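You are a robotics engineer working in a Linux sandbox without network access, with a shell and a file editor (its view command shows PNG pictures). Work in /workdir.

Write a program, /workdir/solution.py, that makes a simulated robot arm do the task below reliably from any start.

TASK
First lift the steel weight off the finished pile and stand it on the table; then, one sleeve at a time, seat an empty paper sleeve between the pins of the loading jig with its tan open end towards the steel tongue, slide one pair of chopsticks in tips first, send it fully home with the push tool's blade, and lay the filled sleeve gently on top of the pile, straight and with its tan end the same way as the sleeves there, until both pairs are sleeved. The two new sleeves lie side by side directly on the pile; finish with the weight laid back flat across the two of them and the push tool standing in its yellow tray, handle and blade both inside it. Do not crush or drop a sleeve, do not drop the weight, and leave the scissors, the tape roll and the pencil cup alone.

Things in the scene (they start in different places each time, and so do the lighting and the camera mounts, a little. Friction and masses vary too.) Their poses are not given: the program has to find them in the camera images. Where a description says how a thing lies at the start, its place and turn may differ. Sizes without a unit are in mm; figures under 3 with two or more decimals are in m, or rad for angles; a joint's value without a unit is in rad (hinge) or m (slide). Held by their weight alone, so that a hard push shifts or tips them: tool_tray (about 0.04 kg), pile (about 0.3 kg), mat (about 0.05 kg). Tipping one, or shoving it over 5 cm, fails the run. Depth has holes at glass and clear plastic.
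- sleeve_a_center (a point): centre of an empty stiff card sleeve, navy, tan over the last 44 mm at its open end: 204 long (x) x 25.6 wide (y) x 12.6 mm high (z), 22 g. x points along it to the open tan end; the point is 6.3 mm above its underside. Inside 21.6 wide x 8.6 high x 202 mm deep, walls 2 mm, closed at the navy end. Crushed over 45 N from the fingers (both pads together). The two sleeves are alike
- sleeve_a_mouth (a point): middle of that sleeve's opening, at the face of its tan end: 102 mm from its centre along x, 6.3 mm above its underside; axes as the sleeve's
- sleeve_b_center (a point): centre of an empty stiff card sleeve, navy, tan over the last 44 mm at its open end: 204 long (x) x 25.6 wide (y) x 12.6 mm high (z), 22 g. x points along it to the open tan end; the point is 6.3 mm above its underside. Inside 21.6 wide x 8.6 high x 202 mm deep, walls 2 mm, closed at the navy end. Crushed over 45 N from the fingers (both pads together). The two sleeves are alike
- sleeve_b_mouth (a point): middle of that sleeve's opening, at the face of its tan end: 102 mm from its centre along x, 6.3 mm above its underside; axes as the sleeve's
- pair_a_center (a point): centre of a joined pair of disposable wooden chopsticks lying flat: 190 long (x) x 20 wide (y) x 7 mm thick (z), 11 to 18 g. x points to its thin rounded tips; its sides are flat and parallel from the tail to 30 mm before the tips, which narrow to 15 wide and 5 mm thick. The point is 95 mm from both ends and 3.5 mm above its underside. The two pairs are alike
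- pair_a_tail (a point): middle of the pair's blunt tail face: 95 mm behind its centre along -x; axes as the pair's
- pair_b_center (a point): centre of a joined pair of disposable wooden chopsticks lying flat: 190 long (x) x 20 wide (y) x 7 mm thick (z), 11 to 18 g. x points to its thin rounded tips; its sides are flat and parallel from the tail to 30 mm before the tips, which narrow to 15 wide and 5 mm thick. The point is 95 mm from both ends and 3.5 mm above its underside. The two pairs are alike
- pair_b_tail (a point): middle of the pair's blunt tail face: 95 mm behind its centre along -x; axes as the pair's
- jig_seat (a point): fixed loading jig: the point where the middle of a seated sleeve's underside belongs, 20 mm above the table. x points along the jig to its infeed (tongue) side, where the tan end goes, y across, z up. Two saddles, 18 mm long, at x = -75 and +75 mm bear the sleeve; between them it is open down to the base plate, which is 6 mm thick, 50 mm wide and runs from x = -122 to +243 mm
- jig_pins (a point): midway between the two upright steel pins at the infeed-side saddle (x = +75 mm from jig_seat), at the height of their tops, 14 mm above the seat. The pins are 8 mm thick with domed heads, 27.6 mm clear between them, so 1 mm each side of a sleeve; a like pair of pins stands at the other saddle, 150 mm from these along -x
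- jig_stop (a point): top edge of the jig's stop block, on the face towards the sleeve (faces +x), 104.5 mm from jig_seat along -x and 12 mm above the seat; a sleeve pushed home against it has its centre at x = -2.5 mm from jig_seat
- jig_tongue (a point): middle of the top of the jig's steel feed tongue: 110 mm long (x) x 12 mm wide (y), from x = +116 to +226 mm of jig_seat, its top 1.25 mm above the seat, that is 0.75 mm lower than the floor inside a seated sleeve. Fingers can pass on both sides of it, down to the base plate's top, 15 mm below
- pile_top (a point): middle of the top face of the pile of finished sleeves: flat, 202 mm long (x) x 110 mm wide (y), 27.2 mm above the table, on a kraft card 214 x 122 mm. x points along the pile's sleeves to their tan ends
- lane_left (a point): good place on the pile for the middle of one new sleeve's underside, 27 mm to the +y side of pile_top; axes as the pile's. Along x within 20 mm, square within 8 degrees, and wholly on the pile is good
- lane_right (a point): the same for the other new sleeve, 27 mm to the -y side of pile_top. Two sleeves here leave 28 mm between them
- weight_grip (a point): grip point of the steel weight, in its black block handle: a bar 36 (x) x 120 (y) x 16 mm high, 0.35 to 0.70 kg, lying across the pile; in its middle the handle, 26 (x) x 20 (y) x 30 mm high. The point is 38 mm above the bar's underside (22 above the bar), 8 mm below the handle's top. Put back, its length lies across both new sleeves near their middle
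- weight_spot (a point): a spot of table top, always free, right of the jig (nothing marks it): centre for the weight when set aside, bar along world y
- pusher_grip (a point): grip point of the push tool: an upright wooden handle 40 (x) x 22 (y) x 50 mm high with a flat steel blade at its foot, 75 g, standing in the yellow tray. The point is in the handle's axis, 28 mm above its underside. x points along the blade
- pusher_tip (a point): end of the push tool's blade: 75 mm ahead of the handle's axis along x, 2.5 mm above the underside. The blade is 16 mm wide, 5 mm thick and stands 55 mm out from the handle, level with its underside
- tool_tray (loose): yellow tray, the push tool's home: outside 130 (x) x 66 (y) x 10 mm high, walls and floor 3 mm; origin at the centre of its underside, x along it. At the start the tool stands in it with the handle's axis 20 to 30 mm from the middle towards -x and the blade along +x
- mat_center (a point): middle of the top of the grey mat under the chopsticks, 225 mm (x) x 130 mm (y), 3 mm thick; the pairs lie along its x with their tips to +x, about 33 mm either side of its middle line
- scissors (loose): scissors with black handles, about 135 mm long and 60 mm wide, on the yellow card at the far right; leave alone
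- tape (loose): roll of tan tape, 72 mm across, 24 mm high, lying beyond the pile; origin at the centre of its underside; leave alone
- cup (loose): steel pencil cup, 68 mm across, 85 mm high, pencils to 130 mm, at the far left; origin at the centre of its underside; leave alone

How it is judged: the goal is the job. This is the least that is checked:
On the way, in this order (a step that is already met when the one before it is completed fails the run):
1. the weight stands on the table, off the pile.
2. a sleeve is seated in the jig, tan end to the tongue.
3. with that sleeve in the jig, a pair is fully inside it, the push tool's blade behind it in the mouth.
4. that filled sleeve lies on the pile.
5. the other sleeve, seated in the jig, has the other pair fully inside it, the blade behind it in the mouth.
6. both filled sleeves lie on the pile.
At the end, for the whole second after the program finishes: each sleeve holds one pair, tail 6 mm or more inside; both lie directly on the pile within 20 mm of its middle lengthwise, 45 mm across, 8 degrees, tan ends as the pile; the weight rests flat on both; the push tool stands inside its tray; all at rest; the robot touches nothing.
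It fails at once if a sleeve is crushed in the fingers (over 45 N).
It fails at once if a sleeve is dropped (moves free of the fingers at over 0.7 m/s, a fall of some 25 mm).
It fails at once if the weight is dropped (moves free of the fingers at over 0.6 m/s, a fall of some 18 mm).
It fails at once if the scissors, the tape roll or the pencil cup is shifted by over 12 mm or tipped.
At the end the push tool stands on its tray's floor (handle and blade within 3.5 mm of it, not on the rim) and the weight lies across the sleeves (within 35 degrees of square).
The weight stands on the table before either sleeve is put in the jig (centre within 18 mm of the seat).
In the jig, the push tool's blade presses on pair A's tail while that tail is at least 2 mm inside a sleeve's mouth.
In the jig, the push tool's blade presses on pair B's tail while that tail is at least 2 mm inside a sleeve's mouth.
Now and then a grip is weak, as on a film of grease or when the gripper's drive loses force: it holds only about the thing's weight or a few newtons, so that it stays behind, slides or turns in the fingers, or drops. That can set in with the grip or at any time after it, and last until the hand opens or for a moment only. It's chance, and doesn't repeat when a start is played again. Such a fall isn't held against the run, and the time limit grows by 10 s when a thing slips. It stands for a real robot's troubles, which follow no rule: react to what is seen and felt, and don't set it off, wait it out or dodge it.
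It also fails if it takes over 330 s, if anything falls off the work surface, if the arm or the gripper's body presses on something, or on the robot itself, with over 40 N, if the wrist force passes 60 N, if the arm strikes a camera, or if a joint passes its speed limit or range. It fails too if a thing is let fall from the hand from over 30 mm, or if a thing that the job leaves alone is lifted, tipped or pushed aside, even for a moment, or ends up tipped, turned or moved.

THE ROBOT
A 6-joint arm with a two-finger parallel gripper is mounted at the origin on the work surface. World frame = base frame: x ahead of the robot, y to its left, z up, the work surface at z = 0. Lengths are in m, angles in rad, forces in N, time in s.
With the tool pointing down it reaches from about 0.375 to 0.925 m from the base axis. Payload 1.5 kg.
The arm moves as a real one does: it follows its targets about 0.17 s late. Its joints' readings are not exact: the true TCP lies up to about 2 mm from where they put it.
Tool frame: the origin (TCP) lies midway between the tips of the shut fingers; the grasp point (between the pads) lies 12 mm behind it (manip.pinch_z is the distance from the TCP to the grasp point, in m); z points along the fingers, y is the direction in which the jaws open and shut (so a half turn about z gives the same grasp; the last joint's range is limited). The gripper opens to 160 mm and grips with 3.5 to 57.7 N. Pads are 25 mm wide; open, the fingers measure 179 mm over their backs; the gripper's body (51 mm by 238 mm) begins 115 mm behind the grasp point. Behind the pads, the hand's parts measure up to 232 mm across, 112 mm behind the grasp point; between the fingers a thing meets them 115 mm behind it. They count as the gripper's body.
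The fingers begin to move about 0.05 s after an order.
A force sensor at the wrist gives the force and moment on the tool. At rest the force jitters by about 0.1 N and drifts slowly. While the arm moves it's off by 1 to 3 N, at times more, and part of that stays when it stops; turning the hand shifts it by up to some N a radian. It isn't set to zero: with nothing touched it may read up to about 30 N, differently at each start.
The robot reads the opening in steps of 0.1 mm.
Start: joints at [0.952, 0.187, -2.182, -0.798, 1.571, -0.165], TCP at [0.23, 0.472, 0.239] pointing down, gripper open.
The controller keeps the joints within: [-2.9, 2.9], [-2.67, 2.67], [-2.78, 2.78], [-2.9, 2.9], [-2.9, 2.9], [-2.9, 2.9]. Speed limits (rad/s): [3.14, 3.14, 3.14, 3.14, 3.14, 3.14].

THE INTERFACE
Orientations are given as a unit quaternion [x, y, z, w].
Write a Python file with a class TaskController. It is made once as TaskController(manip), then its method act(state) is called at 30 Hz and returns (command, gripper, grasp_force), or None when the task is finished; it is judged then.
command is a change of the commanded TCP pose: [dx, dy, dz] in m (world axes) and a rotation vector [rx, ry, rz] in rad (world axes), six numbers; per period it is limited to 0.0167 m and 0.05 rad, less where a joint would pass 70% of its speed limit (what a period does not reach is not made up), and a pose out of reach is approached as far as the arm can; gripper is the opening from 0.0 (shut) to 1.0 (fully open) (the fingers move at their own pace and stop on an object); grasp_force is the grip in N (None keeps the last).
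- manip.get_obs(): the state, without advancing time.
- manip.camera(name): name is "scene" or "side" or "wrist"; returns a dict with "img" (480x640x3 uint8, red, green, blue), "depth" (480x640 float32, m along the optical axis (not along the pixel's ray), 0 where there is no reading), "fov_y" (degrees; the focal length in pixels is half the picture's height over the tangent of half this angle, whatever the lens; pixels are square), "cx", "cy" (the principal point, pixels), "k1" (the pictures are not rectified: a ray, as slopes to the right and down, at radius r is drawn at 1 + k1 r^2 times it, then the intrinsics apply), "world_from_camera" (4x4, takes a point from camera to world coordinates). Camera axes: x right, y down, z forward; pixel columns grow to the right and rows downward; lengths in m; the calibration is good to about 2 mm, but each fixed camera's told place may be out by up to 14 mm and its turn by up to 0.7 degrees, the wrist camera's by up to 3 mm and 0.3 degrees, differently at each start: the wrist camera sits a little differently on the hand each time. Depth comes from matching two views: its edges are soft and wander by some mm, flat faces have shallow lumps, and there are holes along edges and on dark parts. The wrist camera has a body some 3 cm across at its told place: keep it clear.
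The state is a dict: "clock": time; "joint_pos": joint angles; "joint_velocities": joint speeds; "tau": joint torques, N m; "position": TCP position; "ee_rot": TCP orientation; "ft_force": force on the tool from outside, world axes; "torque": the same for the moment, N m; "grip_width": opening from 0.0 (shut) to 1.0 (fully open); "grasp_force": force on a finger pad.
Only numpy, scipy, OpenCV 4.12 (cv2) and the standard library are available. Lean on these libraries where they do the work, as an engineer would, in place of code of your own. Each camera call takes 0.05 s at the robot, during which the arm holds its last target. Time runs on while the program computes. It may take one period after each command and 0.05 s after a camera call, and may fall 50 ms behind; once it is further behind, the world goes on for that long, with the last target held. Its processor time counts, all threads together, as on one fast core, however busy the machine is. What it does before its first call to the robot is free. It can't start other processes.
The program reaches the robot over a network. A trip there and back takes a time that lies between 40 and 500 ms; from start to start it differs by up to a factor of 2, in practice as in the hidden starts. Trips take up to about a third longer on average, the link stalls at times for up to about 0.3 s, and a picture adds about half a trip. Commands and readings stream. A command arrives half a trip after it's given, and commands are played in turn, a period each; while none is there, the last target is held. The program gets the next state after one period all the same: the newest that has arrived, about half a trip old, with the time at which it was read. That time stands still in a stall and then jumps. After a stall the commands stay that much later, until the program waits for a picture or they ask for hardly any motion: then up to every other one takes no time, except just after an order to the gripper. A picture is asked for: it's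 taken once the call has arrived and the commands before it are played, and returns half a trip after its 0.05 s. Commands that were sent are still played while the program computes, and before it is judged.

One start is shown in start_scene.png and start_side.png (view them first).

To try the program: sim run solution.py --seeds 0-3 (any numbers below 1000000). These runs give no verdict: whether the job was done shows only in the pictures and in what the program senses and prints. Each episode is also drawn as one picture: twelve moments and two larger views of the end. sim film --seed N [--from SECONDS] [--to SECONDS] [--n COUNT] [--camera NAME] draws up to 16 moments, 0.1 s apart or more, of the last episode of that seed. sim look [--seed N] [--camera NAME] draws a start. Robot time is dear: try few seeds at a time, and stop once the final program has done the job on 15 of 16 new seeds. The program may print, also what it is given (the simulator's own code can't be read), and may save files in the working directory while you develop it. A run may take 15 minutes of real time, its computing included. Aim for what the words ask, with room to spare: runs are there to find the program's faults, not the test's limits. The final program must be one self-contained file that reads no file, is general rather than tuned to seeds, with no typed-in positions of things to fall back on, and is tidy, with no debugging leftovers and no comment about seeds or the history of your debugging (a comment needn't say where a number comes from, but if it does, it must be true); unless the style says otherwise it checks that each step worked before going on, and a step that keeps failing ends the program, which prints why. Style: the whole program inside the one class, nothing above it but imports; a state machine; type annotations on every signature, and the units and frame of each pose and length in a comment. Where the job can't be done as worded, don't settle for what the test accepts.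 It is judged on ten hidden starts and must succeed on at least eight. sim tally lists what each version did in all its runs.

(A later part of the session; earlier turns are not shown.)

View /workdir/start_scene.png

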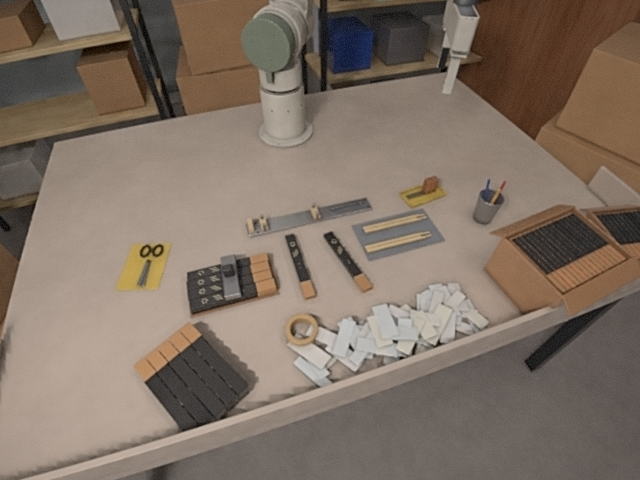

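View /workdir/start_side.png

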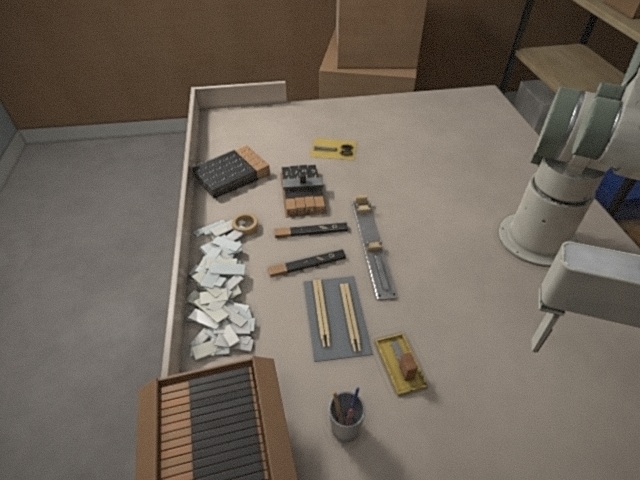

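```bash
cd /workdir; cat > solution.py <<'E'
from collections import deque
from collections.abc import Generator, Iterator
from dataclasses import dataclass, replace
from typing import Any

import cv2
import numpy as np
from scipy.spatial.transform import Rotation
from scipy.stats import siegelslopes


class TaskController:
    """Sleeves two pairs of chopsticks, guided by the wrist camera and the wrist force.

    Units are m, rad, N and s. The world frame is the base frame with the table at z = 0.
    A pose is [x, y, z, yaw, pitch], in the world frame unless a comment says otherwise.
    A part's frame lies in the middle of its top face, x along it and z up. The hand's frame
    lies at the TCP, x towards the camera, y along the jaws' travel and z up the fingers.

    Each state is a generator that yields one command per period and returns the next state.
    A failed check raises Failure; the hand is then cleared and the state is tried again.
    """

    Pose = np.ndarray
    Command = tuple[np.ndarray, float, float]
    Steps = Generator[Command, None, Any]

    class Failure(Exception):
        """A step did not have the result it should have."""

    @dataclass(eq=False)
    class Part:
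        """A thing that shows a rectangular top face."""

        kind: str
        length: float  # m, along its x
        width: float  # m, along its y
        height: float  # m, top face above what it stands on
        grip: float = 0.0  # m, jaw gap when held
        reach: float = 0.0  # m, TCP below the top face when held
        force: float = 0.0  # N per pad
        carry: float = 0.0  # m, world z of its underside while carried
        pose: np.ndarray | None = None  # world, where it was last known to be
        rest: np.ndarray | None = None  # world, where to put it down if a step fails

    @dataclass
    class View:
        """A wrist picture, levelled on the table."""

        points: np.ndarray  # m, world, per pixel; NaN where there is no depth
        colour: np.ndarray  # red, green, blue per pixel, relative to the table's
        camera: np.ndarray  # 4x4, world from camera
        lens: tuple[float, float, float, float]  # focal length, cx, cy (pixels), k1
        hand: np.ndarray  # world, the hand's pose when the picture was taken

    RATE = 30.0  # Hz
    MAX_TRIES = 5  # of one state in a row
    FULL_GAP = 0.160  # m, jaws fully open
    PAD_HALF_WIDTH = 0.0125  # m, along the hand's x
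    FINGER_THICKNESS = 0.010  # m, along the hand's y
    JAW_CLEARANCE = 0.006  # m, between a pad and a part about to be gripped
    VIEW_GAP = 0.070  # m, jaw gap that leaves a part in sight
    VIEW_HEIGHT = 0.085  # m, TCP above a part's top face for a close look
    VIEW_SETBACK = 0.045  # m, TCP behind a part's middle for a close look
    SURVEY_HEIGHT = 0.30  # m, world z of the TCP for a wide look
    SURVEY_STOPS = ((0.54, 0.28), (0.54, 0.02), (0.54, -0.24))  # m, world x, y of the TCP
    CELL = 0.002  # m, side of a height chart's cell
    CHART_CORNER = np.array([0.25, -0.56])  # m, world x, y of a chart's first cell
    CHART_SHAPE = (560, 300)  # cells along world y and x
    DOWN = np.array([0.0, 0.0, -1.0])  # world

    # m, jig frame: origin at the seat, x towards the tongue, z up.
    SEAT_HEIGHT = 0.020  # above the table
    SADDLE_X = 0.075
    PIN_TOP = 0.014
    TONGUE_X, TONGUE_TOP = 0.171, 0.00125
    PLATE_X, PLATE_TOP = 0.0605, -0.014
    SEATED_X = 0.002  # a sleeve's middle when put in, clear of the stop
    HOME_X = 0.0875  # a pair's tail when pair and sleeve are pushed home
    BORE_Z = 0.0063  # middle of a seated sleeve's opening

    LANE_Y = 0.027  # m, pile frame, either side of its middle
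    BLADE_X, BLADE_Z = 0.0475, -0.045  # m, the blade's frame in the push tool's frame
    TIP_X = 0.075  # m, end of the blade in the push tool's frame
    TRAY_SIZE = (0.130, 0.066)  # m, outside
    TRAY_FLOOR = 0.003  # m, world z

    def __init__(self, manip: Any) -> None:
        cv2.setNumThreads(1)
        self.manip = manip
        sleeve = self.Part("sleeve", 0.204, 0.0256, 0.0126, 0.0256, 0.0100, 10.0, 0.050)
        pair = self.Part("pair", 0.190, 0.020, 0.007, 0.020, 0.0056, 15.0, 0.062)
        self.sleeves = [sleeve, replace(sleeve)]
        self.pairs = [pair, replace(pair)]
        self.weight = self.Part("weight", 0.120, 0.036, 0.016, 0.026, -0.005, 30.0, 0.052)
        self.tool = self.Part("tool", 0.040, 0.022, 0.050, 0.022, 0.030, 22.0, 0.040)
        self.blade = self.Part("blade", 0.055, 0.016, 0.005)
        self.pile = self.Part("pile", 0.202, 0.110, 0.0272)
        self.plate = self.Part("plate", 0.365, 0.050, 0.006)
        self.tongue = self.Part("tongue", 0.110, 0.012, 0.015)
        self.jig = np.zeros(5)  # world, the jig frame
        self.parking = np.zeros(2)  # m, world x, y of free table for the weight
        self.lanes: list[np.ndarray] = []  # world, the poses of the new sleeves on the pile
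        self.cycle = 0  # index of the sleeve and pair in work
        self.filled = 0  # number of sleeves with a pair pushed home
        self.tail_x = 0.0  # m, jig frame, the pair's tail before the push

        self.state: dict[str, Any] = {}
        self.forces: deque[np.ndarray] = deque(maxlen=4)  # N, world, the latest readings
        self.hand = np.zeros(5)  # world, the commanded pose of the hand
        self.gap = self.FULL_GAP  # m, commanded
        self.squeeze = 10.0  # N per pad, commanded
        self.held: TaskController.Part | None = None
        self.hold = np.zeros(5)  # hand frame, the pose of the held part
        self.hand_from_camera = np.eye(4)  # as told by the robot
        self.mount_fix = np.eye(4)  # hand frame, corrects the told place of the camera
        self.mount_fix_z = 0.0  # m, its vertical part, found by touching the table
        self.table_z = 0.0  # m, the TCP's z reading on the table below the hand
        self.program = self._run()

    def act(self, state: dict[str, Any]) -> Command | None:
        self.state = state
        self.forces.append(np.asarray(state["ft_force"]))
        return next(self.program, None)

    # ------------------------------------------------------------------ state machine

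    def _run(self) -> Steps:
        states = {
            "survey": self._survey,
            "park weight": self._park_weight,
            "seat sleeve": self._seat_sleeve,
            "insert pair": self._insert_pair,
            "push home": self._push_home,
            "stow tool": self._stow_tool,
            "lay sleeve": self._lay_sleeve,
            "return weight": self._return_weight,
        }
        self.hand = self._reading() * [1, 1, 1, 1, 0]
        name, failures, disturbed = "survey", 0, False
        while name != "done":
            try:
                if disturbed:
                    yield from self._clear_hand()
                name = yield from states[name]()
                failures, disturbed = 0, False
                print(f"{self.state['clock']:.1f} s: next is '{name}'")
            except self.Failure as failure:
                failures, disturbed = failures + 1, True
                print(f"{self.state['clock']:.1f} s: '{name}' failed: {failure}")
                if failures == self.MAX_TRIES:
                    print(f"giving up: '{name}' failed {failures} times in a row")
                    return

    def _survey(self) -> Steps:
        """Calibrate the camera against the hand and find everything on the table."""
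        views = []
        for x, y in self.SURVEY_STOPS:
            self.gap = 0.0 if views else self.FULL_GAP
            yield from self._move(np.array([x, y, self.SURVEY_HEIGHT, 0.0, 0.0]))
            if not views:
                yield from self._calibrate_mount()
            views.append((yield from self._look()))
        self._take_stock(views)
        yield from self._touch_table()
        return "park weight"

    def _park_weight(self) -> Steps:
        """Lift the weight off the pile and stand it on the free table."""
        weight = self.weight
        view = yield from self._locate(weight)
        weight.rest = np.array([*self.parking, weight.height, weight.pose[3], 0.0])
        yield from self._pick(weight, view)
        yield from self._put_down(weight.rest)
        yield from self._locate(weight)
        self._require(self._lies_at(weight.pose, weight.rest, 0.025, 0.025, 0.5),
                      "the weight does not stand on the free table")
        return "lay sleeve" if self.cycle < self.filled else "seat sleeve"

    def _seat_sleeve(self) -> Steps:
        """Put an empty sleeve between the jig's pins, its mouth to the tongue."""
        sleeve = self.sleeves[self.cycle]
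        view = yield from self._locate(sleeve)
        if not self._is_seated(sleeve):
            yield from self._pick(sleeve, view)
            yield from self._carry(self._seat(sleeve))
            view = yield from self._look()
            self._require(self._check_hold(view), "the sleeve has moved in the fingers")
            self._update_jig(view)
            seat = self._seat(sleeve)
            yield from self._move(self._hand_for(self._offset(seat, z=self.PIN_TOP + 0.003)))
            yield from self._press(self.DOWN, self.PIN_TOP, lead=0.005)
            yield from self._press(self.DOWN, 0.0045)
            self._require(self._held_pose()[2] < seat[2] + 0.0025, "the sleeve rests on the pins")
            yield from self._release()
            view = yield from self._locate(sleeve)
            self._require(self._is_seated(sleeve), "the sleeve is not seated")
        return "insert pair"

    def _insert_pair(self) -> Steps:
        """Slide a pair, held at its middle, into the sleeve as far as the fingers allow."""
        pair, sleeve = self.pairs[self.cycle], self.sleeves[self.cycle]
        view = yield from self._locate(pair)
        if not self._is_inserted(pair):
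            yield from self._pick(pair, view)
            standoff = 0.008  # m, tips before the mouth
            x = self._mouth_x() + standoff + pair.length / 2
            yield from self._carry(self._feed(x, pair.height / 2))
            yield from self._move(self._hand_for(self._feed(x, pair.height / 2 + 0.012)))
            view = yield from self._look()
            self._require(self._check_hold(view), "the pair has moved in the fingers")
            self._update_jig(view)
            if not self._update_mouth(view):
                yield from self._clear_hand()
                return "seat sleeve"
            x = self._mouth_x() + standoff + pair.length / 2
            yield from self._move(self._hand_for(self._feed(x, pair.height / 2 + 0.0003)))
            stroke = self._in_jig(self.hand)[0] - self._mouth_x() - self.PAD_HALF_WIDTH - 0.006
            blocked = yield from self._press(self._feed_direction(), stroke, lead=0.009)
            self._require(not blocked, "the pair catches on the sleeve")
            yield from self._release()
            yield from self._locate(pair)
            self._require(self._is_inserted(pair), "the pair is not in the sleeve")
        self.tail_x = self._in_jig(pair.pose)[0] + pair.length / 2
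        return "push home"

    def _push_home(self) -> Steps:
        """Push the pair with the blade until it stops, then measure how deep that was."""
        view = yield from self._locate(self.tool)
        yield from self._pick(self.tool, view)
        start_x = self.tail_x + 0.010
        yield from self._carry(self._tool_at(start_x))
        view = yield from self._look()
        self._require(self._check_hold(view), "the tool has moved in the fingers")
        self._update_jig(view)
        yield from self._move(self._hand_for(self._tool_at(start_x)))
        near_x = self._mouth_x() + 0.008
        yield from self._move(self._hand_for(self._tool_at(near_x)), speed=0.06, guarded=True)

        view = yield from self._look()
        self._require(self._check_hold(view), "the tool has moved in the fingers")
        self._update_jig(view)
        yield from self._move(self._hand_for(self._tool_at(near_x)))
        stroke = near_x - self.HOME_X + 0.005
        stopped = yield from self._press(self._feed_direction(), stroke, lead=0.0018)
        self._require(stopped, "the push met no resistance")
        pushed = self.hand.copy()  # world, the hand at the end of the push

        yield from self._back_out()
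        view = yield from self._look()
        self._require(self._check_hold(view), "the tool has moved in the fingers")
        self._require(self._update_mouth(view), "the sleeve has left its seat")
        tip = self._offset(self._compose(pushed, self.hold), x=self.TIP_X, z=self.BLADE_Z)
        depth = self._mouth_x() - self._in_jig(tip)[0]
        print(f"pair pushed {depth * 1000:.1f} mm into the sleeve")
        self._require(depth > 0.009, "the pair is not home")
        self.filled = self.cycle + 1
        return "stow tool"

    def _stow_tool(self) -> Steps:
        """Stand the push tool in its tray."""
        tool = self.tool
        if self.held is tool:
            yield from self._lift()
            yield from self._put_down(tool.rest)
        view = yield from self._locate(tool)
        if not self._lies_at(tool.pose, tool.rest, 0.008, 0.008, 0.12):
            yield from self._pick(tool, view)
            yield from self._put_down(tool.rest)
            yield from self._locate(tool)
            self._require(self._lies_at(tool.pose, tool.rest, 0.008, 0.008, 0.12),
                          "the tool does not stand in its tray")
        return "lay sleeve"

    def _lay_sleeve(self) -> Steps:
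        """Lay the filled sleeve in its lane on the pile."""
        sleeve, lane = self.sleeves[self.cycle], self.lanes[self.cycle]
        sleeve.rest = lane
        view = yield from self._locate(sleeve)
        if not self._lies_at(sleeve.pose, lane, 0.008, 0.006, 0.05):
            yield from self._pick(sleeve, view)
            yield from self._put_down(lane)
            yield from self._locate(sleeve)
            self._require(self._lies_at(sleeve.pose, lane, 0.008, 0.006, 0.05),
                          "the sleeve does not lie in its lane")
        self.cycle += 1
        if self.cycle == len(self.sleeves):
            return "return weight"
        return "lay sleeve" if self.cycle < self.filled else "seat sleeve"

    def _return_weight(self) -> Steps:
        """Lay the weight across the two new sleeves and check the finished pile."""
        weight = self.weight
        view = yield from self._locate(weight)
        across = self._offset(self.pile.pose, z=self.sleeves[0].height + weight.height,
                              yaw=np.pi / 2)
        weight.rest = self._turned_like(across, weight.pose)
        if not self._lies_at(weight.pose, weight.rest, 0.008, 0.012, 0.2):
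            yield from self._pick(weight, view)
            yield from self._put_down(weight.rest)
            yield from self._locate(weight)
            self._require(self._lies_at(weight.pose, weight.rest, 0.008, 0.012, 0.2),
                          "the weight does not lie flat across the sleeves")
        yield from self._move(self._viewpoint(self._offset(self.pile.pose, z=0.06)))
        view = yield from self._look()
        for index, (sleeve, lane) in enumerate(zip(self.sleeves, self.lanes)):
            pose = self._fit(view, sleeve, sleeve.pose)
            if pose is None or not self._lies_at(pose, lane, 0.014, 0.011, 0.09):
                print("a sleeve has shifted under the weight")
                self.cycle = index
                return "park weight"
        return "done"

    # ------------------------------------------------------------------ goals and checks

    def _require(self, condition: bool, reason: str) -> None:
        if not condition:
            raise self.Failure(reason)

    def _lies_at(self, pose: Pose, goal: Pose, along: float, across: float, turn: float) -> bool:
        """Whether a part lies level at the goal, within m along and across it and rad of yaw."""
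        limits = [along, across, 0.0025, turn, 0.045]
        return bool(np.all(np.abs(self._relative(goal, pose)) < limits))

    def _in_jig(self, pose: Pose) -> Pose:
        return self._relative(self.jig, pose)

    def _seat(self, sleeve: Part) -> Pose:
        """World pose of a sleeve seated in the jig."""
        return self._offset(self.jig, x=self.SEATED_X, z=sleeve.height)

    def _is_seated(self, sleeve: Part) -> bool:
        return self._lies_at(sleeve.pose, self._seat(sleeve), 0.008, 0.003, 0.025)

    def _mouth_x(self) -> float:
        """The mouth of the sleeve in work, m along the jig frame's x."""
        sleeve = self.sleeves[self.cycle]
        return self._in_jig(sleeve.pose)[0] + sleeve.length / 2

    def _feed(self, x: float, z: float) -> Pose:
        """World pose facing the mouth: x (m) in the jig frame, z (m) above the bore's axis."""
        return self._offset(self.jig, x=x, z=self.BORE_Z + z, yaw=np.pi)

    def _feed_direction(self) -> np.ndarray:
        """World unit vector into the seated sleeve."""
        return -self._frame(self.jig)[:3, 0]

    def _tool_at(self, tip_x: float) -> Pose:
        """World pose of the tool with its blade on the bore's axis, ending at tip_x (m, jig)."""
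        return self._feed(tip_x + self.TIP_X, self.blade.height / 2 - self.BLADE_Z)

    def _is_inserted(self, pair: Part) -> bool:
        """Whether a pair is in the sleeve well past its shoulders."""
        x = self._in_jig(pair.pose)[0]
        return (x - pair.length / 2 < self._mouth_x() - 0.050
                and self._lies_at(pair.pose, self._feed(x, pair.height / 2 - 0.001),
                                  0.01, 0.004, 0.06))

    # ------------------------------------------------------------------ handling

    def _locate(self, part: Part) -> Steps:
        """Measure a part's pose from straight above it; returns that view."""
        self.gap = self.VIEW_GAP
        searched = False
        for _ in range(4):
            yield from self._travel(self._viewpoint(part.pose))
            view = yield from self._look()
            pose = self._recognise(view, part, part.pose)
            if pose is None:
                pose = self._search(view, part)
            if pose is None and not searched:
                searched = True
                overhead = self._viewpoint(part.pose)
                overhead[2] = self.SURVEY_HEIGHT
                yield from self._move(overhead)
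                pose = self._search((yield from self._look()), part)
                self._require(pose is not None, f"the {part.kind} is nowhere to be seen")
                part.pose = pose
                continue
            self._require(pose is not None, f"the {part.kind} cannot be measured")
            shift = np.abs(self._relative(part.pose, pose))
            part.pose = pose
            if shift[0] < 0.025 and shift[1] < 0.012 and shift[3] < 0.2:
                if part is self.tool:
                    self._update_tray(view)
                return view
        raise self.Failure(f"the {part.kind} does not keep its place between pictures")

    def _viewpoint(self, pose: Pose) -> Pose:
        """World pose of the hand that has the camera over the axis of a part."""
        level = self._reachable(pose * [1, 1, 1, 1, 0])
        return self._offset(level, x=-self.VIEW_SETBACK, z=self.VIEW_HEIGHT)

    def _pick(self, part: Part, view: View) -> Steps:
        """Grip a part that the view has just measured, and lift it."""
        grasp = self._free_grasp(part, view)
        self.gap = part.grip + 2 * self.JAW_CLEARANCE
        yield from self._move(self._offset(grasp, z=max(part.reach, 0.03 - part.reach) + 0.008))
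        yield from self._settle(0.003)
        yield from self._move(grasp, speed=0.08, guarded=True)
        yield from self._settle()
        self.gap, self.squeeze = 0.0, part.force
        yield from self._await_jaws(part.grip + 0.004)
        self._require(abs(self._jaw_gap() - part.grip) < 0.004, f"missed the {part.kind}")
        self._require(self.state["grasp_force"] > 0.5 * part.force, "the grip is weak")
        self.held, self.hold = part, self._relative(self.hand, part.pose)
        self.hold[1], self.hold[3] = 0.0, np.pi * (abs(self.hold[3]) > np.pi / 2)
        yield from self._lift()

    def _free_grasp(self, part: Part, view: View) -> Pose:
        """World pose of the hand nearest a part's middle at which the fingers meet nothing."""
        local = self._transform(np.linalg.inv(self._frame(part.pose)), self._scene(view))
        side = np.abs(local[:, 1]) - max(part.grip, part.width) / 2
        beside = local[(side > 0.005) & (side < self.JAW_CLEARANCE + self.FINGER_THICKNESS)]
        shifts = [0.0, -0.015, 0.015, -0.03, 0.03, -0.045, 0.045]  # m, along the part
        for rise in (0.0, 0.25 * abs(part.reach), 0.5 * abs(part.reach)):  # m, shallower grips
            for x in shifts if part.kind in ("sleeve", "pair") else shifts[:1]:
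                under = beside[np.abs(beside[:, 0] - x) < self.PAD_HALF_WIDTH + 0.002]
                if np.count_nonzero(under[:, 2] > rise - part.reach) < 12:
                    return self._reachable(self._offset(part.pose, x=x, z=rise - part.reach))
        raise self.Failure(f"there is no room for the fingers beside the {part.kind}")

    def _back_out(self) -> Steps:
        """Draw a held pair or blade out of the sleeve's mouth, if it is in there."""
        if self.held.kind not in ("pair", "tool"):
            return
        nose = {"x": self.TIP_X, "z": self.BLADE_Z} if self.held is self.tool else {
            "x": self.held.length / 2}
        x, y, z = self._in_jig(self._offset(self._held_pose(), **nose))[:3]
        stroke = self._mouth_x() + 0.012 - x
        if 0.002 < stroke < 0.12 and abs(y) < 0.010 and abs(z - self.BORE_Z) < 0.007:
            yield from self._move(self.hand - np.r_[stroke * self._feed_direction(), 0, 0], 0.06)

    def _lift(self) -> Steps:
        """Raise the held part to its carrying height."""
        yield from self._back_out()
        part, pose = self.held, self._held_pose()
        underside = pose[2] - part.height - abs(np.sin(pose[4])) * part.length / 2
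        rise = max(part.carry - underside, 0.008)
        yield from self._move(self.hand + [0, 0, rise, 0, 0], speed=0.12)

    def _carry(self, goal: Pose) -> Steps:
        """Bring the held part over a goal pose, at its carrying height."""
        over = goal.copy()
        over[2] = self.held.carry + self.held.height
        yield from self._move(self._hand_for(over), speed=0.2)

    def _put_down(self, goal: Pose) -> Steps:
        """Carry the held part to a goal pose, feel it land and let go."""
        yield from self._carry(goal)
        if self._check_hold((yield from self._look())):
            yield from self._move(self._hand_for(self._offset(goal, z=0.004)), 0.08, guarded=True)
        stroke = self._held_pose()[2] - goal[2] + 0.0015
        yield from self._press(self.DOWN, stroke, lead=0.0015 if stroke < 0.01 else 0.0025)
        yield from self._release()

    def _release(self) -> Steps:
        """Open the jaws just enough and rise clear of whatever was held."""
        if self.held is not None:
            self.held.pose = self._held_pose()
            self.gap, self.held = self.held.grip + 2 * self.JAW_CLEARANCE, None
        else:
            self.gap = max(self.gap, self._jaw_gap() + 2 * self.JAW_CLEARANCE)
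        for _ in range(int(2 * self.RATE)):
            if self._jaw_gap() > self.gap - 0.004:
                break
            yield from self._tick(self.hand)
        yield from self._move(self.hand + [0, 0, 0.045, 0, 0])

    def _clear_hand(self) -> Steps:
        """After a failure, put down what is still held and rise from where the hand is."""
        yield from self._settle()
        if self.held is not None:
            yield from self._lift()
            yield from self._put_down(self.held.rest)
        else:
            yield from self._release()

    def _held_pose(self) -> Pose:
        return self._compose(self.hand, self.hold)

    def _hand_for(self, goal: Pose) -> Pose:
        """World pose of the hand that puts the held part at the goal."""
        return self._pose(self._frame(goal) @ np.linalg.inv(self._frame(self.hold)))

    def _touch_table(self) -> Steps:
        """Feel for the table at the parking place, to tie the camera's heights to the TCP's."""
        yield from self._move(np.array([*self.parking, 0.09, 0.0, 0.0]))
        yield from self._look()
        yield from self._move(np.array([*self.parking, 0.005, 0.0, 0.0]), speed=0.15)
        self._require((yield from self._press(self.DOWN, 0.010)), "the table was not felt")
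        self.mount_fix_z += self.hand[2]
        self.table_z += self.hand[2]
        self.hand[2] = 0.0

    # ------------------------------------------------------------------ motion

    def _reading(self) -> Pose:
        """World pose of the hand according to the joints."""
        x_axis = Rotation.from_quat(self.state["ee_rot"]).as_matrix()[:, 0]
        position = np.asarray(self.state["position"]) - [0.0, 0.0, self.table_z]
        return np.r_[position, np.arctan2(x_axis[1], x_axis[0]), -np.arcsin(x_axis[2])]

    def _jaw_gap(self) -> float:
        return self.state["grip_width"] * self.FULL_GAP

    def _force(self) -> np.ndarray:
        """Smoothed wrist force, N, world axes, with the sensor's unknown offset."""
        return np.mean(self.forces, axis=0)

    def _tick(self, pose: Pose) -> Steps:
        """Command the hand to a pose for one period, and notice a part leaving the jaws."""
        turn = self._frame(pose)[:3, :3] @ self._frame(self.hand)[:3, :3].T
        command = np.r_[pose[:3] - self.hand[:3], Rotation.from_matrix(turn).as_rotvec()]
        self.hand = pose.copy()
        yield command, self.gap / self.FULL_GAP, self.squeeze
        if self.held is not None and self._jaw_gap() < self.held.grip - 0.004:
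            part, self.held = self.held, None
            part.pose = self._compose(self._reading(), self.hold)
            part.pose[2] = min(part.pose[2], self.SEAT_HEIGHT + part.height)
            raise self.Failure(f"the {part.kind} slipped out of the fingers")

    def _move(self, goal: Pose, speed: float = 0.3, guarded: bool = False) -> Steps:
        """Move in a straight line at up to speed (m/s); a guarded move fails on a hard contact."""
        start = self.hand.copy()
        way = goal - start
        azimuth = np.arctan2(goal[1], goal[0])
        way[3] = azimuth + self._wrap(goal[3] - azimuth) - start[3]
        distance, turn = np.linalg.norm(way[:3]), np.linalg.norm(way[3:])
        cruise = max(distance / speed, turn / 1.3, 1e-3)  # s at full speed
        ramp = min(0.35, np.sqrt(max(distance / 0.8, turn / 3.0)))  # s to reach it
        window = np.hanning(int(ramp * self.RATE) + 4)
        profile = np.convolve(np.ones(int(np.ceil(cruise * self.RATE))), window[1:-1])
        tare = self._force()
        for share in np.cumsum(profile) / profile.sum():
            yield from self._tick(start + share * way)
            if guarded and np.linalg.norm(self._force() - tare) > 15.0:
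                yield from self._relieve()
                raise self.Failure("the hand met something on its way")

    def _travel(self, goal: Pose) -> Steps:
        """Move the empty hand to a goal pose, rising first if it is among the things."""
        lowest = self.VIEW_HEIGHT - 0.010  # m, world z
        if self.hand[2] < lowest and np.linalg.norm(goal[:2] - self.hand[:2]) > 0.07:
            yield from self._move(self.hand + [0, 0, lowest - self.hand[2], 0, 0])
        yield from self._move(goal)

    def _relieve(self) -> Steps:
        """Take the target back to where the arm really is, so that it stops pressing."""
        way = np.r_[self._reading()[:3] - self.hand[:3], 0.0, 0.0]
        count = int(np.linalg.norm(way) / 0.010) + 1
        for _ in range(count):
            yield from self._tick(self.hand + way / count)

    def _settle(self, tolerance: float = 0.0005) -> Steps:
        """Wait until the arm is within tolerance (m) of its target, or else adopt where it is."""
        deadline = self.state["clock"] + 2.0
        while self.state["clock"] < deadline:
            yield from self._tick(self.hand)
            error = self._reading() - self.hand
            error[3] = self._wrap(error[3])
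            if np.linalg.norm(error * [1, 1, 1, 0.15, 0.15]) < tolerance:
                return
        if abs(self._force() @ self.DOWN) >= 0:
            self.hand += error

    def _wait(self, seconds: float) -> Steps:
        deadline = self.state["clock"] + seconds
        while self.state["clock"] < deadline:
            yield from self._tick(self.hand)

    def _await_jaws(self, below: float) -> Steps:
        """Wait until the jaws have closed to under a gap (m) and have had time to grip."""
        deadline = self.state["clock"] + 2.0
        while self._jaw_gap() > below and self.state["clock"] < deadline:
            yield from self._tick(self.hand)
        yield from self._wait(0.3)

    def _press(self, direction: np.ndarray, stroke: float, lead: float = 0.0012) -> Steps:
        """Advance up to stroke (m) along a world direction; returns whether something stopped it.

        The target is never more than lead (m) ahead of the arm's reading, which bounds the
        contact force whatever the network's delay.
        """
        yield from self._settle()
        yield from self._wait(0.1)
        start, tare, sent = self.hand.copy(), self._force(), 0.0
        deadline = self.state["clock"] + 2.0 + 1.5 * stroke / lead
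        while self.state["clock"] < deadline:
            if (tare - self._force()) @ direction > 4.0:
                yield from self._wait(0.25)
                if (tare - self._force()) @ direction > 4.0:
                    break
            moved = (self._reading() - start)[:3] @ direction
            if moved > stroke - 0.0003:
                return False
            sent = max(sent, min(sent + 0.03 / self.RATE, moved + lead, stroke))
            yield from self._tick(start + np.r_[sent * direction, 0.0, 0.0])
        moved = (self._reading() - start)[:3] @ direction
        yield from self._tick(start + np.r_[moved * direction, 0.0, 0.0])
        return True

    # ------------------------------------------------------------------ pictures

    def _capture(self) -> tuple[dict[str, Any], tuple[float, ...], np.ndarray]:
        """A wrist picture, its lens and its points (m, camera frame), small holes filled."""
        shot = self.manip.camera("wrist")
        rows, columns = shot["depth"].shape
        focal = rows / 2 / np.tan(np.radians(shot["fov_y"]) / 2)
        drawn = np.stack(np.meshgrid((np.arange(columns) - shot["cx"]) / focal,
                                     (np.arange(rows) - shot["cy"]) / focal)).astype(np.float32)
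        radius2, scale = (drawn ** 2).sum(axis=0), 1.0
        for _ in range(5):
            scale = 1 + np.float32(shot["k1"]) * radius2 / scale ** 2
        support = cv2.GaussianBlur((shot["depth"] > 0).astype(np.float32), (5, 5), 0.9)
        depth = cv2.GaussianBlur(shot["depth"], (5, 5), 0.9) / np.maximum(support, 1e-6)
        depth[support < 0.2] = np.nan
        points = cv2.merge([drawn[0] / scale * depth, drawn[1] / scale * depth, depth])
        return shot, (focal, shot["cx"], shot["cy"], shot["k1"]), points

    def _calibrate_mount(self) -> Steps:
        """Find the camera's sideways error and twist from the faces of the open fingers."""
        yield from self._wait(1.2)
        self.hand = self._reading() * [1, 1, 1, 1, 0]
        shot, _, points = self._capture()
        wrist = np.eye(4)
        wrist[:3, :3] = Rotation.from_quat(self.state["ee_rot"]).as_matrix() @ np.diag([1, -1, -1])
        wrist[:3, 3] = self.state["position"]
        self.hand_from_camera = np.linalg.inv(wrist) @ shot["world_from_camera"]
        x, y, z = self._transform(self.hand_from_camera, points).reshape(-1, 3).T
        corners = []  # m, hand frame x, y of the two pads' front edges
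        for sign in (-1, 1):
            outward = sign * y - self._jaw_gap() / 2
            finger = (z > 0.012) & (z < 0.060) & (np.abs(outward) < 0.015) & (np.abs(x) < 0.02)
            pad = finger & (np.abs(x) < 0.006) & (outward < 0.006)
            self._require(np.count_nonzero(pad) > 50, "the fingers are not in the picture")
            face = np.median(outward[pad])
            front = finger & (outward > face + 0.004) & (outward < face + 0.007)
            self._require(np.count_nonzero(front) > 20, "the fingers are not in the picture")
            corners.append([np.median(x[front]), sign * (face + self._jaw_gap() / 2)])
        middle, span = np.mean(corners, axis=0), np.diff(corners, axis=0)[0]
        seen = np.array([middle[0] - self.PAD_HALF_WIDTH, middle[1], 0, -span[0] / span[1], 0])
        self.mount_fix = np.linalg.inv(self._frame(seen))

    def _look(self) -> Steps:
        """Take a picture and level it on the table, about the TCP; returns the view."""
        yield from self._settle(0.001)
        shot, lens, points = self._capture()
        wrist = shot["world_from_camera"] @ np.linalg.inv(self.hand_from_camera)
        camera = wrist @ self.mount_fix @ self.hand_from_camera
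        sample = self._transform(camera, points[::6, ::6]).reshape(-1, 3)
        near = np.abs(sample[:, 2]) < 0.012
        self._require(np.count_nonzero(near) > 300, "the table is not in the picture")
        sample, colours = sample[near], shot["img"][::6, ::6].reshape(-1, 3)[near]
        design = np.c_[sample[:, :2] - wrist[:2, 3], np.ones(len(sample))]
        plane = np.array([0.0, 0.0, np.percentile(sample[:, 2], 30)])
        for band in (0.002, 0.0015, 0.001, 0.0008, 0.0008):
            table = np.abs(sample[:, 2] - design @ plane) < band
            plane = np.linalg.lstsq(design[table], sample[table, 2], rcond=None)[0]
        level = np.eye(4)
        level[:3, :3] = Rotation.from_rotvec([-plane[1], plane[0], 0.0]).as_matrix()
        level[:3, 3] = wrist[:3, 3] - level[:3, :3] @ wrist[:3, 3] - [0.0, 0.0, plane[2]]
        camera = level @ camera
        table_z = plane[2] + self.mount_fix_z
        self.hand[2] -= table_z - self.table_z
        self.table_z = table_z
        colour = shot["img"].astype(np.float32) / np.median(colours[table], axis=0).astype(np.float32)
        hand = self._pose(wrist) - [0, 0, table_z, 0, 0]
        return self.View(self._transform(camera, points), colour, camera, lens, hand)

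    def _scene_mask(self, view: View) -> np.ndarray:
        """The pixels that have depth and are clear of the empty hand."""
        hand = (view.points[..., 2] > view.hand[2] - 0.015).astype(np.uint8)
        return (cv2.dilate(hand, np.ones((13, 13))) == 0) & np.isfinite(view.points[..., 2])

    def _scene(self, view: View) -> np.ndarray:
        """World points (m) of all that is seen apart from the empty hand."""
        return view.points[self._scene_mask(view)]

    def _chart(self, points: np.ndarray) -> np.ndarray:
        """Height chart (m; rows along world y, columns along x) of world points; NaN if unseen."""
        cells = np.rint((points[:, 1::-1] - self.CHART_CORNER[::-1]) / self.CELL).astype(int)
        inside = np.all((cells >= 0) & (cells < self.CHART_SHAPE), axis=1)
        chart = np.full(np.prod(self.CHART_SHAPE), -1.0, np.float32)
        np.maximum.at(chart, np.ravel_multi_index(cells[inside].T, self.CHART_SHAPE),
                      points[inside, 2])
        chart = chart.reshape(self.CHART_SHAPE)
        chart = np.where(chart < -0.5, cv2.medianBlur(chart, 3), chart)
        return np.where(chart < -0.5, np.nan, chart)

    def _pixels(self, view: View, pose: Pose, xs: np.ndarray, ys: np.ndarray) -> np.ndarray:
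        """Where a grid (m) in a pose's x-y plane is drawn: column and row, indexed [x, y]."""
        grid = np.stack([*np.meshgrid(xs, ys, indexing="ij"), np.zeros((len(xs), len(ys)))], -1)
        seen = self._transform(np.linalg.inv(view.camera) @ self._frame(pose), grid)
        focal, cx, cy, k1 = view.lens
        slopes = seen[..., :2] / seen[..., 2:]
        stretch = 1 + k1 * np.minimum((slopes ** 2).sum(axis=-1, keepdims=True), 2.0)
        return (slopes * stretch * focal + [cx, cy]).astype(np.float32)

    def _patch(self, view: View, pose: Pose, xs: np.ndarray, ys: np.ndarray) -> np.ndarray:
        """The points (m, frame of the pose) seen through a grid (m) in its x-y plane."""
        points = cv2.remap(view.points, self._pixels(view, pose, xs, ys), None, cv2.INTER_LINEAR,
                           borderValue=(np.nan,) * 3)
        return self._transform(np.linalg.inv(self._frame(pose)), points)

    def _relief(self, view: View, pose: Pose, x: tuple[float, float], y: float = 0.0) -> float:
        """Median height (m) above a pose's plane on the strip over x at y (m, its frame)."""
        z = self._patch(view, pose, np.linspace(*x, 12), y + np.linspace(-0.001, 0.001, 3))[..., 2]
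        return float(np.median(z[np.isfinite(z)])) if np.isfinite(z).any() else np.nan

    def _warmth(self, view: View, pose: Pose, x: tuple[float, float], y: float) -> float:
        """Log of red over blue on the strips over x at +y and -y (m, frame of the pose)."""
        pixels = self._pixels(view, pose, np.linspace(*x, 12), np.array([-y, y]))
        colour = cv2.remap(view.colour, pixels, None, cv2.INTER_LINEAR) + 0.02
        return float(np.median(np.log(colour[..., 0] / colour[..., 2])))

    # ------------------------------------------------------------------ finding and measuring

    def _take_stock(self, views: list[View]) -> None:
        """Find every part, the jig, the lanes and the parking place in the survey's views."""
        chart = np.fmin.reduce([self._chart(self._scene(view)) for view in views])
        for parts in ([self.tongue], [self.pile], [self.weight], [self.tool], self.sleeves,
                      self.pairs):
            found = self._detect(views, chart, parts[0])
            poses = [pose for _, pose in zip(parts, found)]
            self._require(len(poses) == len(parts), f"a {parts[0].kind} was not found")
            for part, pose in zip(parts, poses):
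                part.pose = pose * [1, 1, 1, 1, 0]
                part.rest = part.pose.copy()
        self.jig = self._offset(self.tongue.pose, x=-self.TONGUE_X)
        self.jig[2] = self.SEAT_HEIGHT
        self.pile.pose[2] = self.pile.height
        self.weight.pose = self._turned_like(self.weight.pose, np.zeros(5))
        self.sleeves.sort(key=lambda part: np.linalg.norm((part.pose - self.pile.pose)[:2]))
        self.pairs.sort(key=lambda part: np.linalg.norm((part.pose - self.tongue.pose)[:2]))
        self.lanes = [self._offset(self.pile.pose, y=y, z=self.sleeves[0].height)
                      for y in (-self.LANE_Y, self.LANE_Y)]
        self.lanes.sort(key=lambda lane: -np.linalg.norm((lane - self.jig)[:2]))
        self.parking = self._free_place(views, chart)

    def _free_place(self, views: list[View], chart: np.ndarray) -> np.ndarray:
        """World x, y (m) of bare table for the weight, near the pile and beyond the jig's stop."""
        cards = [np.isfinite(self._chart(view.points[self._yellow(view)])) for view in views]
        bare = ((chart < 0.003) & ~np.any(cards, axis=0)).astype(np.uint8)
        taken = cv2.morphologyEx(1 - bare, cv2.MORPH_OPEN, np.ones((2, 2)))
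        room = cv2.distanceTransform(1 - taken, cv2.DIST_L2, 5) * self.CELL
        places = np.argwhere(room > self.weight.length / 2 + 0.020)[:, ::-1] * self.CELL
        places += self.CHART_CORNER
        behind = (places - self.jig[:2]) @ self._feed_direction()[:2] > self.sleeves[0].length / 2
        places = places[behind & (np.linalg.norm(places, axis=1) > 0.44)]
        self._require(len(places) > 0, "there is no free place for the weight")
        # Leaving the pile along the bar's length cannot topple a weight that slips.
        way = (places - self.weight.pose[:2]) @ self._frame(self.weight.pose)[:2, :2]
        return places[np.argmin(np.hypot(way[:, 0], 2 * way[:, 1]))]

    def _yellow(self, view: View) -> np.ndarray:
        """The pixels of yellow things lying low on the table."""
        red, green, blue = cv2.split(view.colour)
        return (green > 1.45 * blue) & (green > 0.95 * red) & (view.points[..., 2] < 0.013)

    def _search(self, view: View, part: Part) -> Pose | None:
        """World pose of the part nearest its last known place, its twin left out."""
        twins = [other for other in self.sleeves + self.pairs
                 if other.kind == part.kind and other is not part]
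        poses = [pose for pose in self._detect([view], self._chart(self._scene(view)), part)
                 if not any(self._lies_at(pose, twin.pose, 0.02, 0.008, 0.2) for twin in twins)]
        pose = min(poses, key=lambda p: np.linalg.norm((p - part.pose)[:2]), default=None)
        if pose is not None and part is self.weight:
            pose = self._turned_like(pose, part.pose)
        return pose

    def _detect(self, views: list[View], chart: np.ndarray, part: Part) -> Iterator[Pose]:
        """World poses of the things in a chart that are like the part, the clearest first."""
        found: list[np.ndarray] = []
        for guess in self._ridges(chart, part):
            for view in sorted(views, key=lambda v: np.linalg.norm(v.camera[:2, 3] - guess[:2])):
                pose = self._recognise(view, part, guess)
                if pose is not None:
                    if all(np.linalg.norm((pose - other)[:2]) > 0.012 for other in found):
                        found.append(pose)
                        yield pose
                    break

    def _ridges(self, chart: np.ndarray, part: Part) -> Iterator[Pose]:
        """Rough world poses of ridges of the part's size that step down on both sides."""
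        left, top, columns, rows = cv2.boundingRect(np.isfinite(chart).astype(np.uint8))
        heights = np.nan_to_num(chart[top:top + rows, left:left + columns], nan=-1.0)
        length = int(part.length / self.CELL) | 1
        core = np.ones((max(int((part.width - 0.007) / self.CELL), 1) | 1, 1), np.uint8)
        side = int(np.ceil((part.width / 2 + 0.005) / self.CELL))
        peaks = []
        for yaw in np.radians(np.arange(-90, 90, 3)):
            axes = Rotation.from_euler("z", yaw).as_matrix()[:2, :2]
            size = np.abs(axes) @ [columns, rows]
            warp = np.c_[axes, np.array([columns, rows]) / 2 - axes @ size / 2]
            turned = cv2.warpAffine(heights, warp, tuple(size.astype(int)), borderValue=-1.0,
                                    flags=cv2.INTER_NEAREST | cv2.WARP_INVERSE_MAP)
            crest = cv2.erode(turned, core)
            flanks = np.maximum(np.roll(turned, side, axis=0), np.roll(turned, -side, axis=0))
            ridge = (crest > np.maximum(flanks, 0) + 0.5 * part.height) & (crest < 0.09)
            ridge = ridge.astype(np.float32)
            score = cv2.blur(ridge, (length, 1), borderType=cv2.BORDER_CONSTANT)
            score += 0.1 * cv2.blur(score, (9, 5))
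            for _ in range(3):
                _, best, _, (u, v) = cv2.minMaxLoc(score)
                if best < 0.5:
                    break
                span = slice(max(u - length // 2, 0), u + length // 2 + 1)
                x, y = (warp @ [u, v, 1] + [left, top]) * self.CELL + self.CHART_CORNER
                z = np.median(crest[v, span][ridge[v, span] > 0])
                peaks.append((best, np.array([x, y, z, yaw, 0.0])))
                score[max(v - side, 0):v + side, max(u - length, 0):u + length] = 0
        tried: list[np.ndarray] = []
        for _, pose in sorted(peaks, key=lambda peak: -peak[0]):
            if len(tried) < 12 and all(np.linalg.norm((pose - p)[:2]) > 0.015 for p in tried):
                tried.append(pose)
                yield pose

    def _recognise(self, view: View, part: Part, guess: Pose) -> Pose | None:
        """World pose of the part near a guess, pointing its way; None if that is not the part."""
        pose = self._fit(view, part, guess)
        if pose is None:
            return None
        ways = [pose, self._offset(pose, yaw=np.pi)]
        cues = np.nan_to_num([self._likeness(view, part, way) for way in ways])
        if cues.max() < 1.0:
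            return None
        pose = pose if part is self.weight else ways[int(np.argmax(cues))]
        if part is self.tool:
            blade = self._fit(view, self.blade, self._offset(pose, self.BLADE_X, z=self.BLADE_Z))
            if blade is not None:
                pose[3:] = np.arctan2(*(blade - pose)[1::-1]), blade[4]
        return pose

    def _likeness(self, view: View, part: Part, pose: Pose) -> float:
        """Evidence, 1 being just enough, that the face at a pose is the part pointing that way."""
        if part.kind in ("sleeve", "pile"):
            tan = self._warmth(view, pose, (0.065, 0.092), 0.007)
            return (tan - self._warmth(view, pose, (-0.04, 0.05), 0.008)) / 0.15
        if part.kind == "pair":
            wooden = self._warmth(view, pose, (-0.05, 0.01), 0.005) > 0.1
            return wooden * abs(self._relief(view, pose, (0.072, 0.088))) / 0.0015
        if part.kind == "weight":
            return self._relief(view, self._offset(pose, z=0.03), (-0.005, 0.005)) / 0.01 + 2.0
        if part.kind == "tool":
            blade = self._offset(pose, z=self.BLADE_Z)
            steps = [self._relief(view, blade, (0.04, 0.068), y) for y in (0.0, -0.014, 0.014)]
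            return (abs(steps[0]) < 0.005) * (steps[0] - np.fmin(*steps[1:])) / 0.002
        saddle = self.SADDLE_X - self.TONGUE_X
        level = abs(pose[2] - self.SEAT_HEIGHT - self.TONGUE_TOP) < 0.003
        return level * (2.0 - abs(self._relief(view, pose, (saddle - 0.004, saddle + 0.004))) / 0.005)

    def _fit(self, view: View, part: Part, guess: Pose) -> Pose | None:
        """World pose of the part's top face near a guess; None if no such face is there."""
        pose = guess
        for fit in (self._fit_top, self._fit_sides, self._fit_ends) * 2:
            pose = fit(view, part, pose)
            if pose is None:
                return None
        return pose

    def _fit_top(self, view: View, part: Part, pose: Pose) -> Pose | None:
        """The pose with its height and pitch fitted to the face."""
        xs = np.linspace(-1, 1, 40) * (part.length / 2 - 0.004)
        ys = np.array([-0.55, -0.45, -0.35, 0.35, 0.45, 0.55]) * part.width / 2
        x, _, z = np.median(self._patch(view, pose, xs, ys), axis=1).T
        near = np.abs(z) < 0.025
        if np.count_nonzero(near) < 8:
            return None
        x, z = x[near], z[near]
        line = siegelslopes(z, x)
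        flat = np.abs(z - line.intercept - line.slope * x) < 0.0009
        if np.count_nonzero(flat) < 8:
            return None
        slope, height = np.polyfit(x[flat], z[flat], 1)
        return self._offset(pose, z=height, pitch=-np.arctan(slope))

    def _fit_sides(self, view: View, part: Part, pose: Pose) -> Pose | None:
        """The pose moved sideways and turned onto the line midway between the long edges."""
        xs = np.arange(0.003 - part.length / 2, part.length / 2 - 0.002, 0.002)
        margin = min(0.006, part.width / 3) if part is not self.pile else 0.009  # m, either side
        across = part.width / 2 + np.linspace(-margin, margin, 25)
        edges, clear = [], np.ones(len(xs), bool)
        for sign in (1, -1):
            z = self._patch(view, pose, xs, sign * across)[..., 2]
            clear &= (np.abs(z[:, :4]) < 0.002).any(axis=1) & (z[:, -1] < -0.003)
            clear &= ~(z > 0.003).any(axis=1)
            outermost = np.fmax.accumulate(z[:, ::-1], axis=1)
            on_top = np.nan_to_num(np.clip((outermost + 0.0045) / 0.003, 0, 1))
            edges.append(across[0] + (on_top.sum(axis=1) - 0.5) * (across[1] - across[0]))
        clear &= np.abs(edges[0] + edges[1] - part.width - 0.0005) < 0.6 * margin
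        if np.count_nonzero(clear) < max(6, 0.15 * len(xs)):
            return None
        x, y = xs[clear], (edges[0] - edges[1])[clear] / 2
        line = siegelslopes(y, x)
        miss = np.abs(y - line.intercept - line.slope * x)
        good = miss <= max(0.0012, np.median(miss))
        slope, shift = np.polyfit(x[good], y[good], 1)
        return self._offset(pose, y=shift, yaw=np.arctan(slope))

    def _fit_ends(self, view: View, part: Part, pose: Pose) -> Pose | None:
        """The pose moved lengthwise to fit the ends that are in sight; None for a wrong length."""
        xs = np.arange(0.0, part.length / 2 + 0.045, 0.0005)
        ys = np.array([-0.55, -0.45, 0.45, 0.55]) * part.width / 2
        flank = part.width / 2 + 0.005
        ends = {}
        for sign in (1, -1):
            z = self._patch(view, pose, sign * xs, np.r_[ys, -flank, flank])[..., 2]
            crest = np.fmax.reduce(z[:, :4], axis=1)
            face = (np.abs(crest) < 0.0025) & ~(np.abs(z[:, 4:]) < 0.0015).all(axis=1)
            below = np.flatnonzero((crest < -0.0025) & (xs > part.length / 2 - 0.045))
            if len(below) and below[0] > 14 and face[below[0] - 14:below[0] - 4].all():
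                ends[sign] = xs[below[0]]
        if len(ends) == 2 and abs(sum(ends.values()) - part.length) > 0.008:
            return None
        shifts = [sign * (end - part.length / 2) for sign, end in ends.items()]
        return self._offset(pose, x=np.mean(shifts) if shifts else 0.0)

    def _check_hold(self, view: View) -> bool:
        """Measure how the held part sits in the jaws; false if it has slid or turned too far."""
        part = self.held
        face, inset = part, np.zeros(5)  # the face that is in sight, and its pose on the part
        if part is self.tool:
            face, inset = self.blade, np.array([self.BLADE_X, 0.0, self.BLADE_Z, 0.0, 0.0])
        pose = self._compose(self._compose(view.hand, self.hold), inset)
        for fit in (self._fit_top, self._fit_ends, self._fit_top):
            pose = fit(view, face, pose)
            if pose is None:
                return False
        hold = self._relative(view.hand, self._compose(pose, -inset))
        change = np.abs(self._relative(self.hold, hold))
        if change[0] > 0.015 or change[2] > 0.008 or change[4] > 0.15:
            return False
        self.hold[[0, 2, 4]] = hold[[0, 2, 4]]
        return True

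    def _update_jig(self, view: View) -> None:
        """Measure the jig's axis again from the edges of its base plate."""
        plate = self._offset(self.jig, x=self.PLATE_X, z=self.PLATE_TOP)
        for _ in range(2):
            plate = self._fit_sides(view, self.plate, plate)
            self._require(plate is not None, "the jig's edges are not in sight")
        self.jig = self._offset(plate, x=-self.PLATE_X, z=-self.PLATE_TOP)

    def _update_mouth(self, view: View) -> bool:
        """Measure the place of the seated sleeve's mouth again; false if it is not seated."""
        sleeve = self.sleeves[self.cycle]
        seat = self._offset(self.jig, x=self._in_jig(sleeve.pose)[0], z=sleeve.height)
        if not abs(self._relief(view, seat, (0.078, 0.092))) < 0.002:
            return False
        pose = self._fit_ends(view, sleeve, seat)
        sleeve.pose = seat if pose is None else pose
        return self._is_seated(sleeve)

    def _update_tray(self, view: View) -> None:
        """If the whole tray is in sight, make its middle the push tool's place of rest."""
        rim = self._yellow(view) & (view.points[..., 2] > 0.005)
        points = view.points[rim][:, :2]
        points = points[np.linalg.norm(points - self.tool.rest[:2], axis=1) < 0.14]
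        if len(points) < 100:
            return
        centre, size, angle = cv2.minAreaRect(points)
        if np.abs(np.sort(size)[::-1] - self.TRAY_SIZE).max() < 0.005:
            yaw = np.radians(angle) + (size[0] < size[1]) * np.pi / 2
            tray = np.array([*centre, self.TRAY_FLOOR + self.tool.height, yaw, 0.0])
            self.tool.rest = self._offset(self._turned_like(tray, self.tool.rest),
                                          x=(self.tool.length / 2 - self.TIP_X) / 2)

    # ------------------------------------------------------------------ geometry

    @staticmethod
    def _wrap(angle: float) -> float:
        return (angle + np.pi) % (2 * np.pi) - np.pi

    @staticmethod
    def _frame(pose: Pose) -> np.ndarray:
        """The 4x4 matrix of a pose."""
        frame = np.eye(4)
        frame[:3, :3], frame[:3, 3] = Rotation.from_euler("ZY", pose[3:]).as_matrix(), pose[:3]
        return frame

    @staticmethod
    def _pose(frame: np.ndarray) -> Pose:
        """The pose of a 4x4 matrix, without its roll."""
        return np.r_[frame[:3, 3], np.arctan2(frame[1, 0], frame[0, 0]), -np.arcsin(frame[2, 0])]

    @staticmethod
    def _transform(frame: np.ndarray, points: np.ndarray) -> np.ndarray:
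        """Points (m) given in a frame, taken to the frame's parent."""
        return cv2.transform(points.reshape(-1, 1, 3), frame[:3]).reshape(points.shape)

    def _compose(self, base: Pose, local: Pose) -> Pose:
        """A pose given in the frame of base, taken to the frame that base is given in."""
        return self._pose(self._frame(base) @ self._frame(local))

    def _relative(self, base: Pose, pose: Pose) -> Pose:
        """A pose expressed in the frame of base."""
        return self._pose(np.linalg.inv(self._frame(base)) @ self._frame(pose))

    def _offset(self, pose: Pose, x: float = 0.0, y: float = 0.0, z: float = 0.0,
                yaw: float = 0.0, pitch: float = 0.0) -> Pose:
        """A pose moved (m) and turned (rad) in its own frame."""
        return self._compose(pose, np.array([x, y, z, yaw, pitch]))

    def _turned_like(self, pose: Pose, other: Pose) -> Pose:
        """The pose, given a half turn if it then points more nearly the other's way."""
        return self._offset(pose, yaw=np.pi * (np.cos(pose[3] - other[3]) < 0))

    def _reachable(self, pose: Pose) -> Pose:
        """A pose for the hand, given a half turn if the last joint's range calls for it."""
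        twist = abs(self._wrap(pose[3] - np.arctan2(pose[1], pose[0])))
        return self._offset(pose, yaw=np.pi * (twist > 2.55))
E
cat > dev/off.py <<'E'
import sys; sys.path.insert(0,'/workdir')
from util import *
import time
from solution import TaskController as TC
np.set_printoptions(precision=4,suppress=True,linewidth=170)
class M:
    def camera(s,n): return s.c
def mk():
    m=M(); t=TC(m)
    def none(*a,**k):
        return; yield
    t._settle=none; t._wait=none
    return t
def run(g):
    try:
        while True: next(g)
    except StopIteration as e: return e.value
def look(t,c,cal=False):
    t.manip.c=c; t.state=c['st']
    if cal: run(t._calibrate_mount())
    return run(t._look())
E
cat > dev/a2.py <<'E'
from off import *
D=load('p1_0.pkl'); t=mk()
for k in ['s2','c1','c2','c3','s1']:
    look(t,D[k],True); print(t._pose(t.mount_fix)*1000)
t0=time.time();V={k:look(t,D[k]) for k in D if k not in('log','scene','side')};print((time.time()-t0)/len(V))
t0=time.time()
try: t._take_stock([V['s1'],V['s2'],V['g0']])
except Exception as e: print(repr(e))
print(time.time()-t0)
for p in [t.tongue,t.pile,t.weight,t.tool,*t.sleeves,*t.pairs]:
    print(p.kind,p.pose)
    if p.pose is None: continue
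    for k,v in V.items():
        q=t._recognise(v,p,p.pose)
        if q is not None: print('   ',k,(t._relative(p.pose,q)*1000).round(2),round(t._likeness(v,p,q),2),round(t._likeness(v,p,t._offset(q,yaw=np.pi)),2))
print(t.jig,t.parking); j=t.jig.copy()
for k,v in V.items():
    t.jig=j.copy()
    try: t._update_jig(v); print(k,t._relative(j,t.jig)*1000)
    except Exception as e: pass
print(t.tool.rest); t._update_tray(V['c6']); print(t.tool.rest)
E
cd dev; python3 a2.py
```

```text
[ 2.1952 -1.9084  0.     -1.4682 -0.    ]
[ 2.0873 -1.9521  0.     -2.3726 -0.    ]
[ 2.0857 -1.8935  0.     -1.2667 -0.    ]
[ 2.1028 -1.9311  0.     -2.3405 -0.    ]
[ 2.2059 -1.9851  0.     -1.5794 -0.    ]
0.013948798179626465
Failure('a tongue was not found')
0.1935129165649414
tongue None
pile None
weight None
tool None
sleeve None
sleeve None
pair None
pair None
[0. 0. 0. 0. 0.] [0. 0.]
None
Traceback (most recent call last):
  File "/workdir/dev/a2.py", line 21, in <module>
    print(t.tool.rest); t._update_tray(V['c6']); print(t.tool.rest)
                        ~~~~~~~~~~~~~~^^^^^^^^^
  File "/workdir/solution.py", line 959, in _update_tray
    points = points[np.linalg.norm(points - self.tool.rest[:2], axis=1) < 0.14]
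                                            ~~~~~~~~~~~~~~^^^^
TypeError: 'NoneType' object is not subscriptable
```

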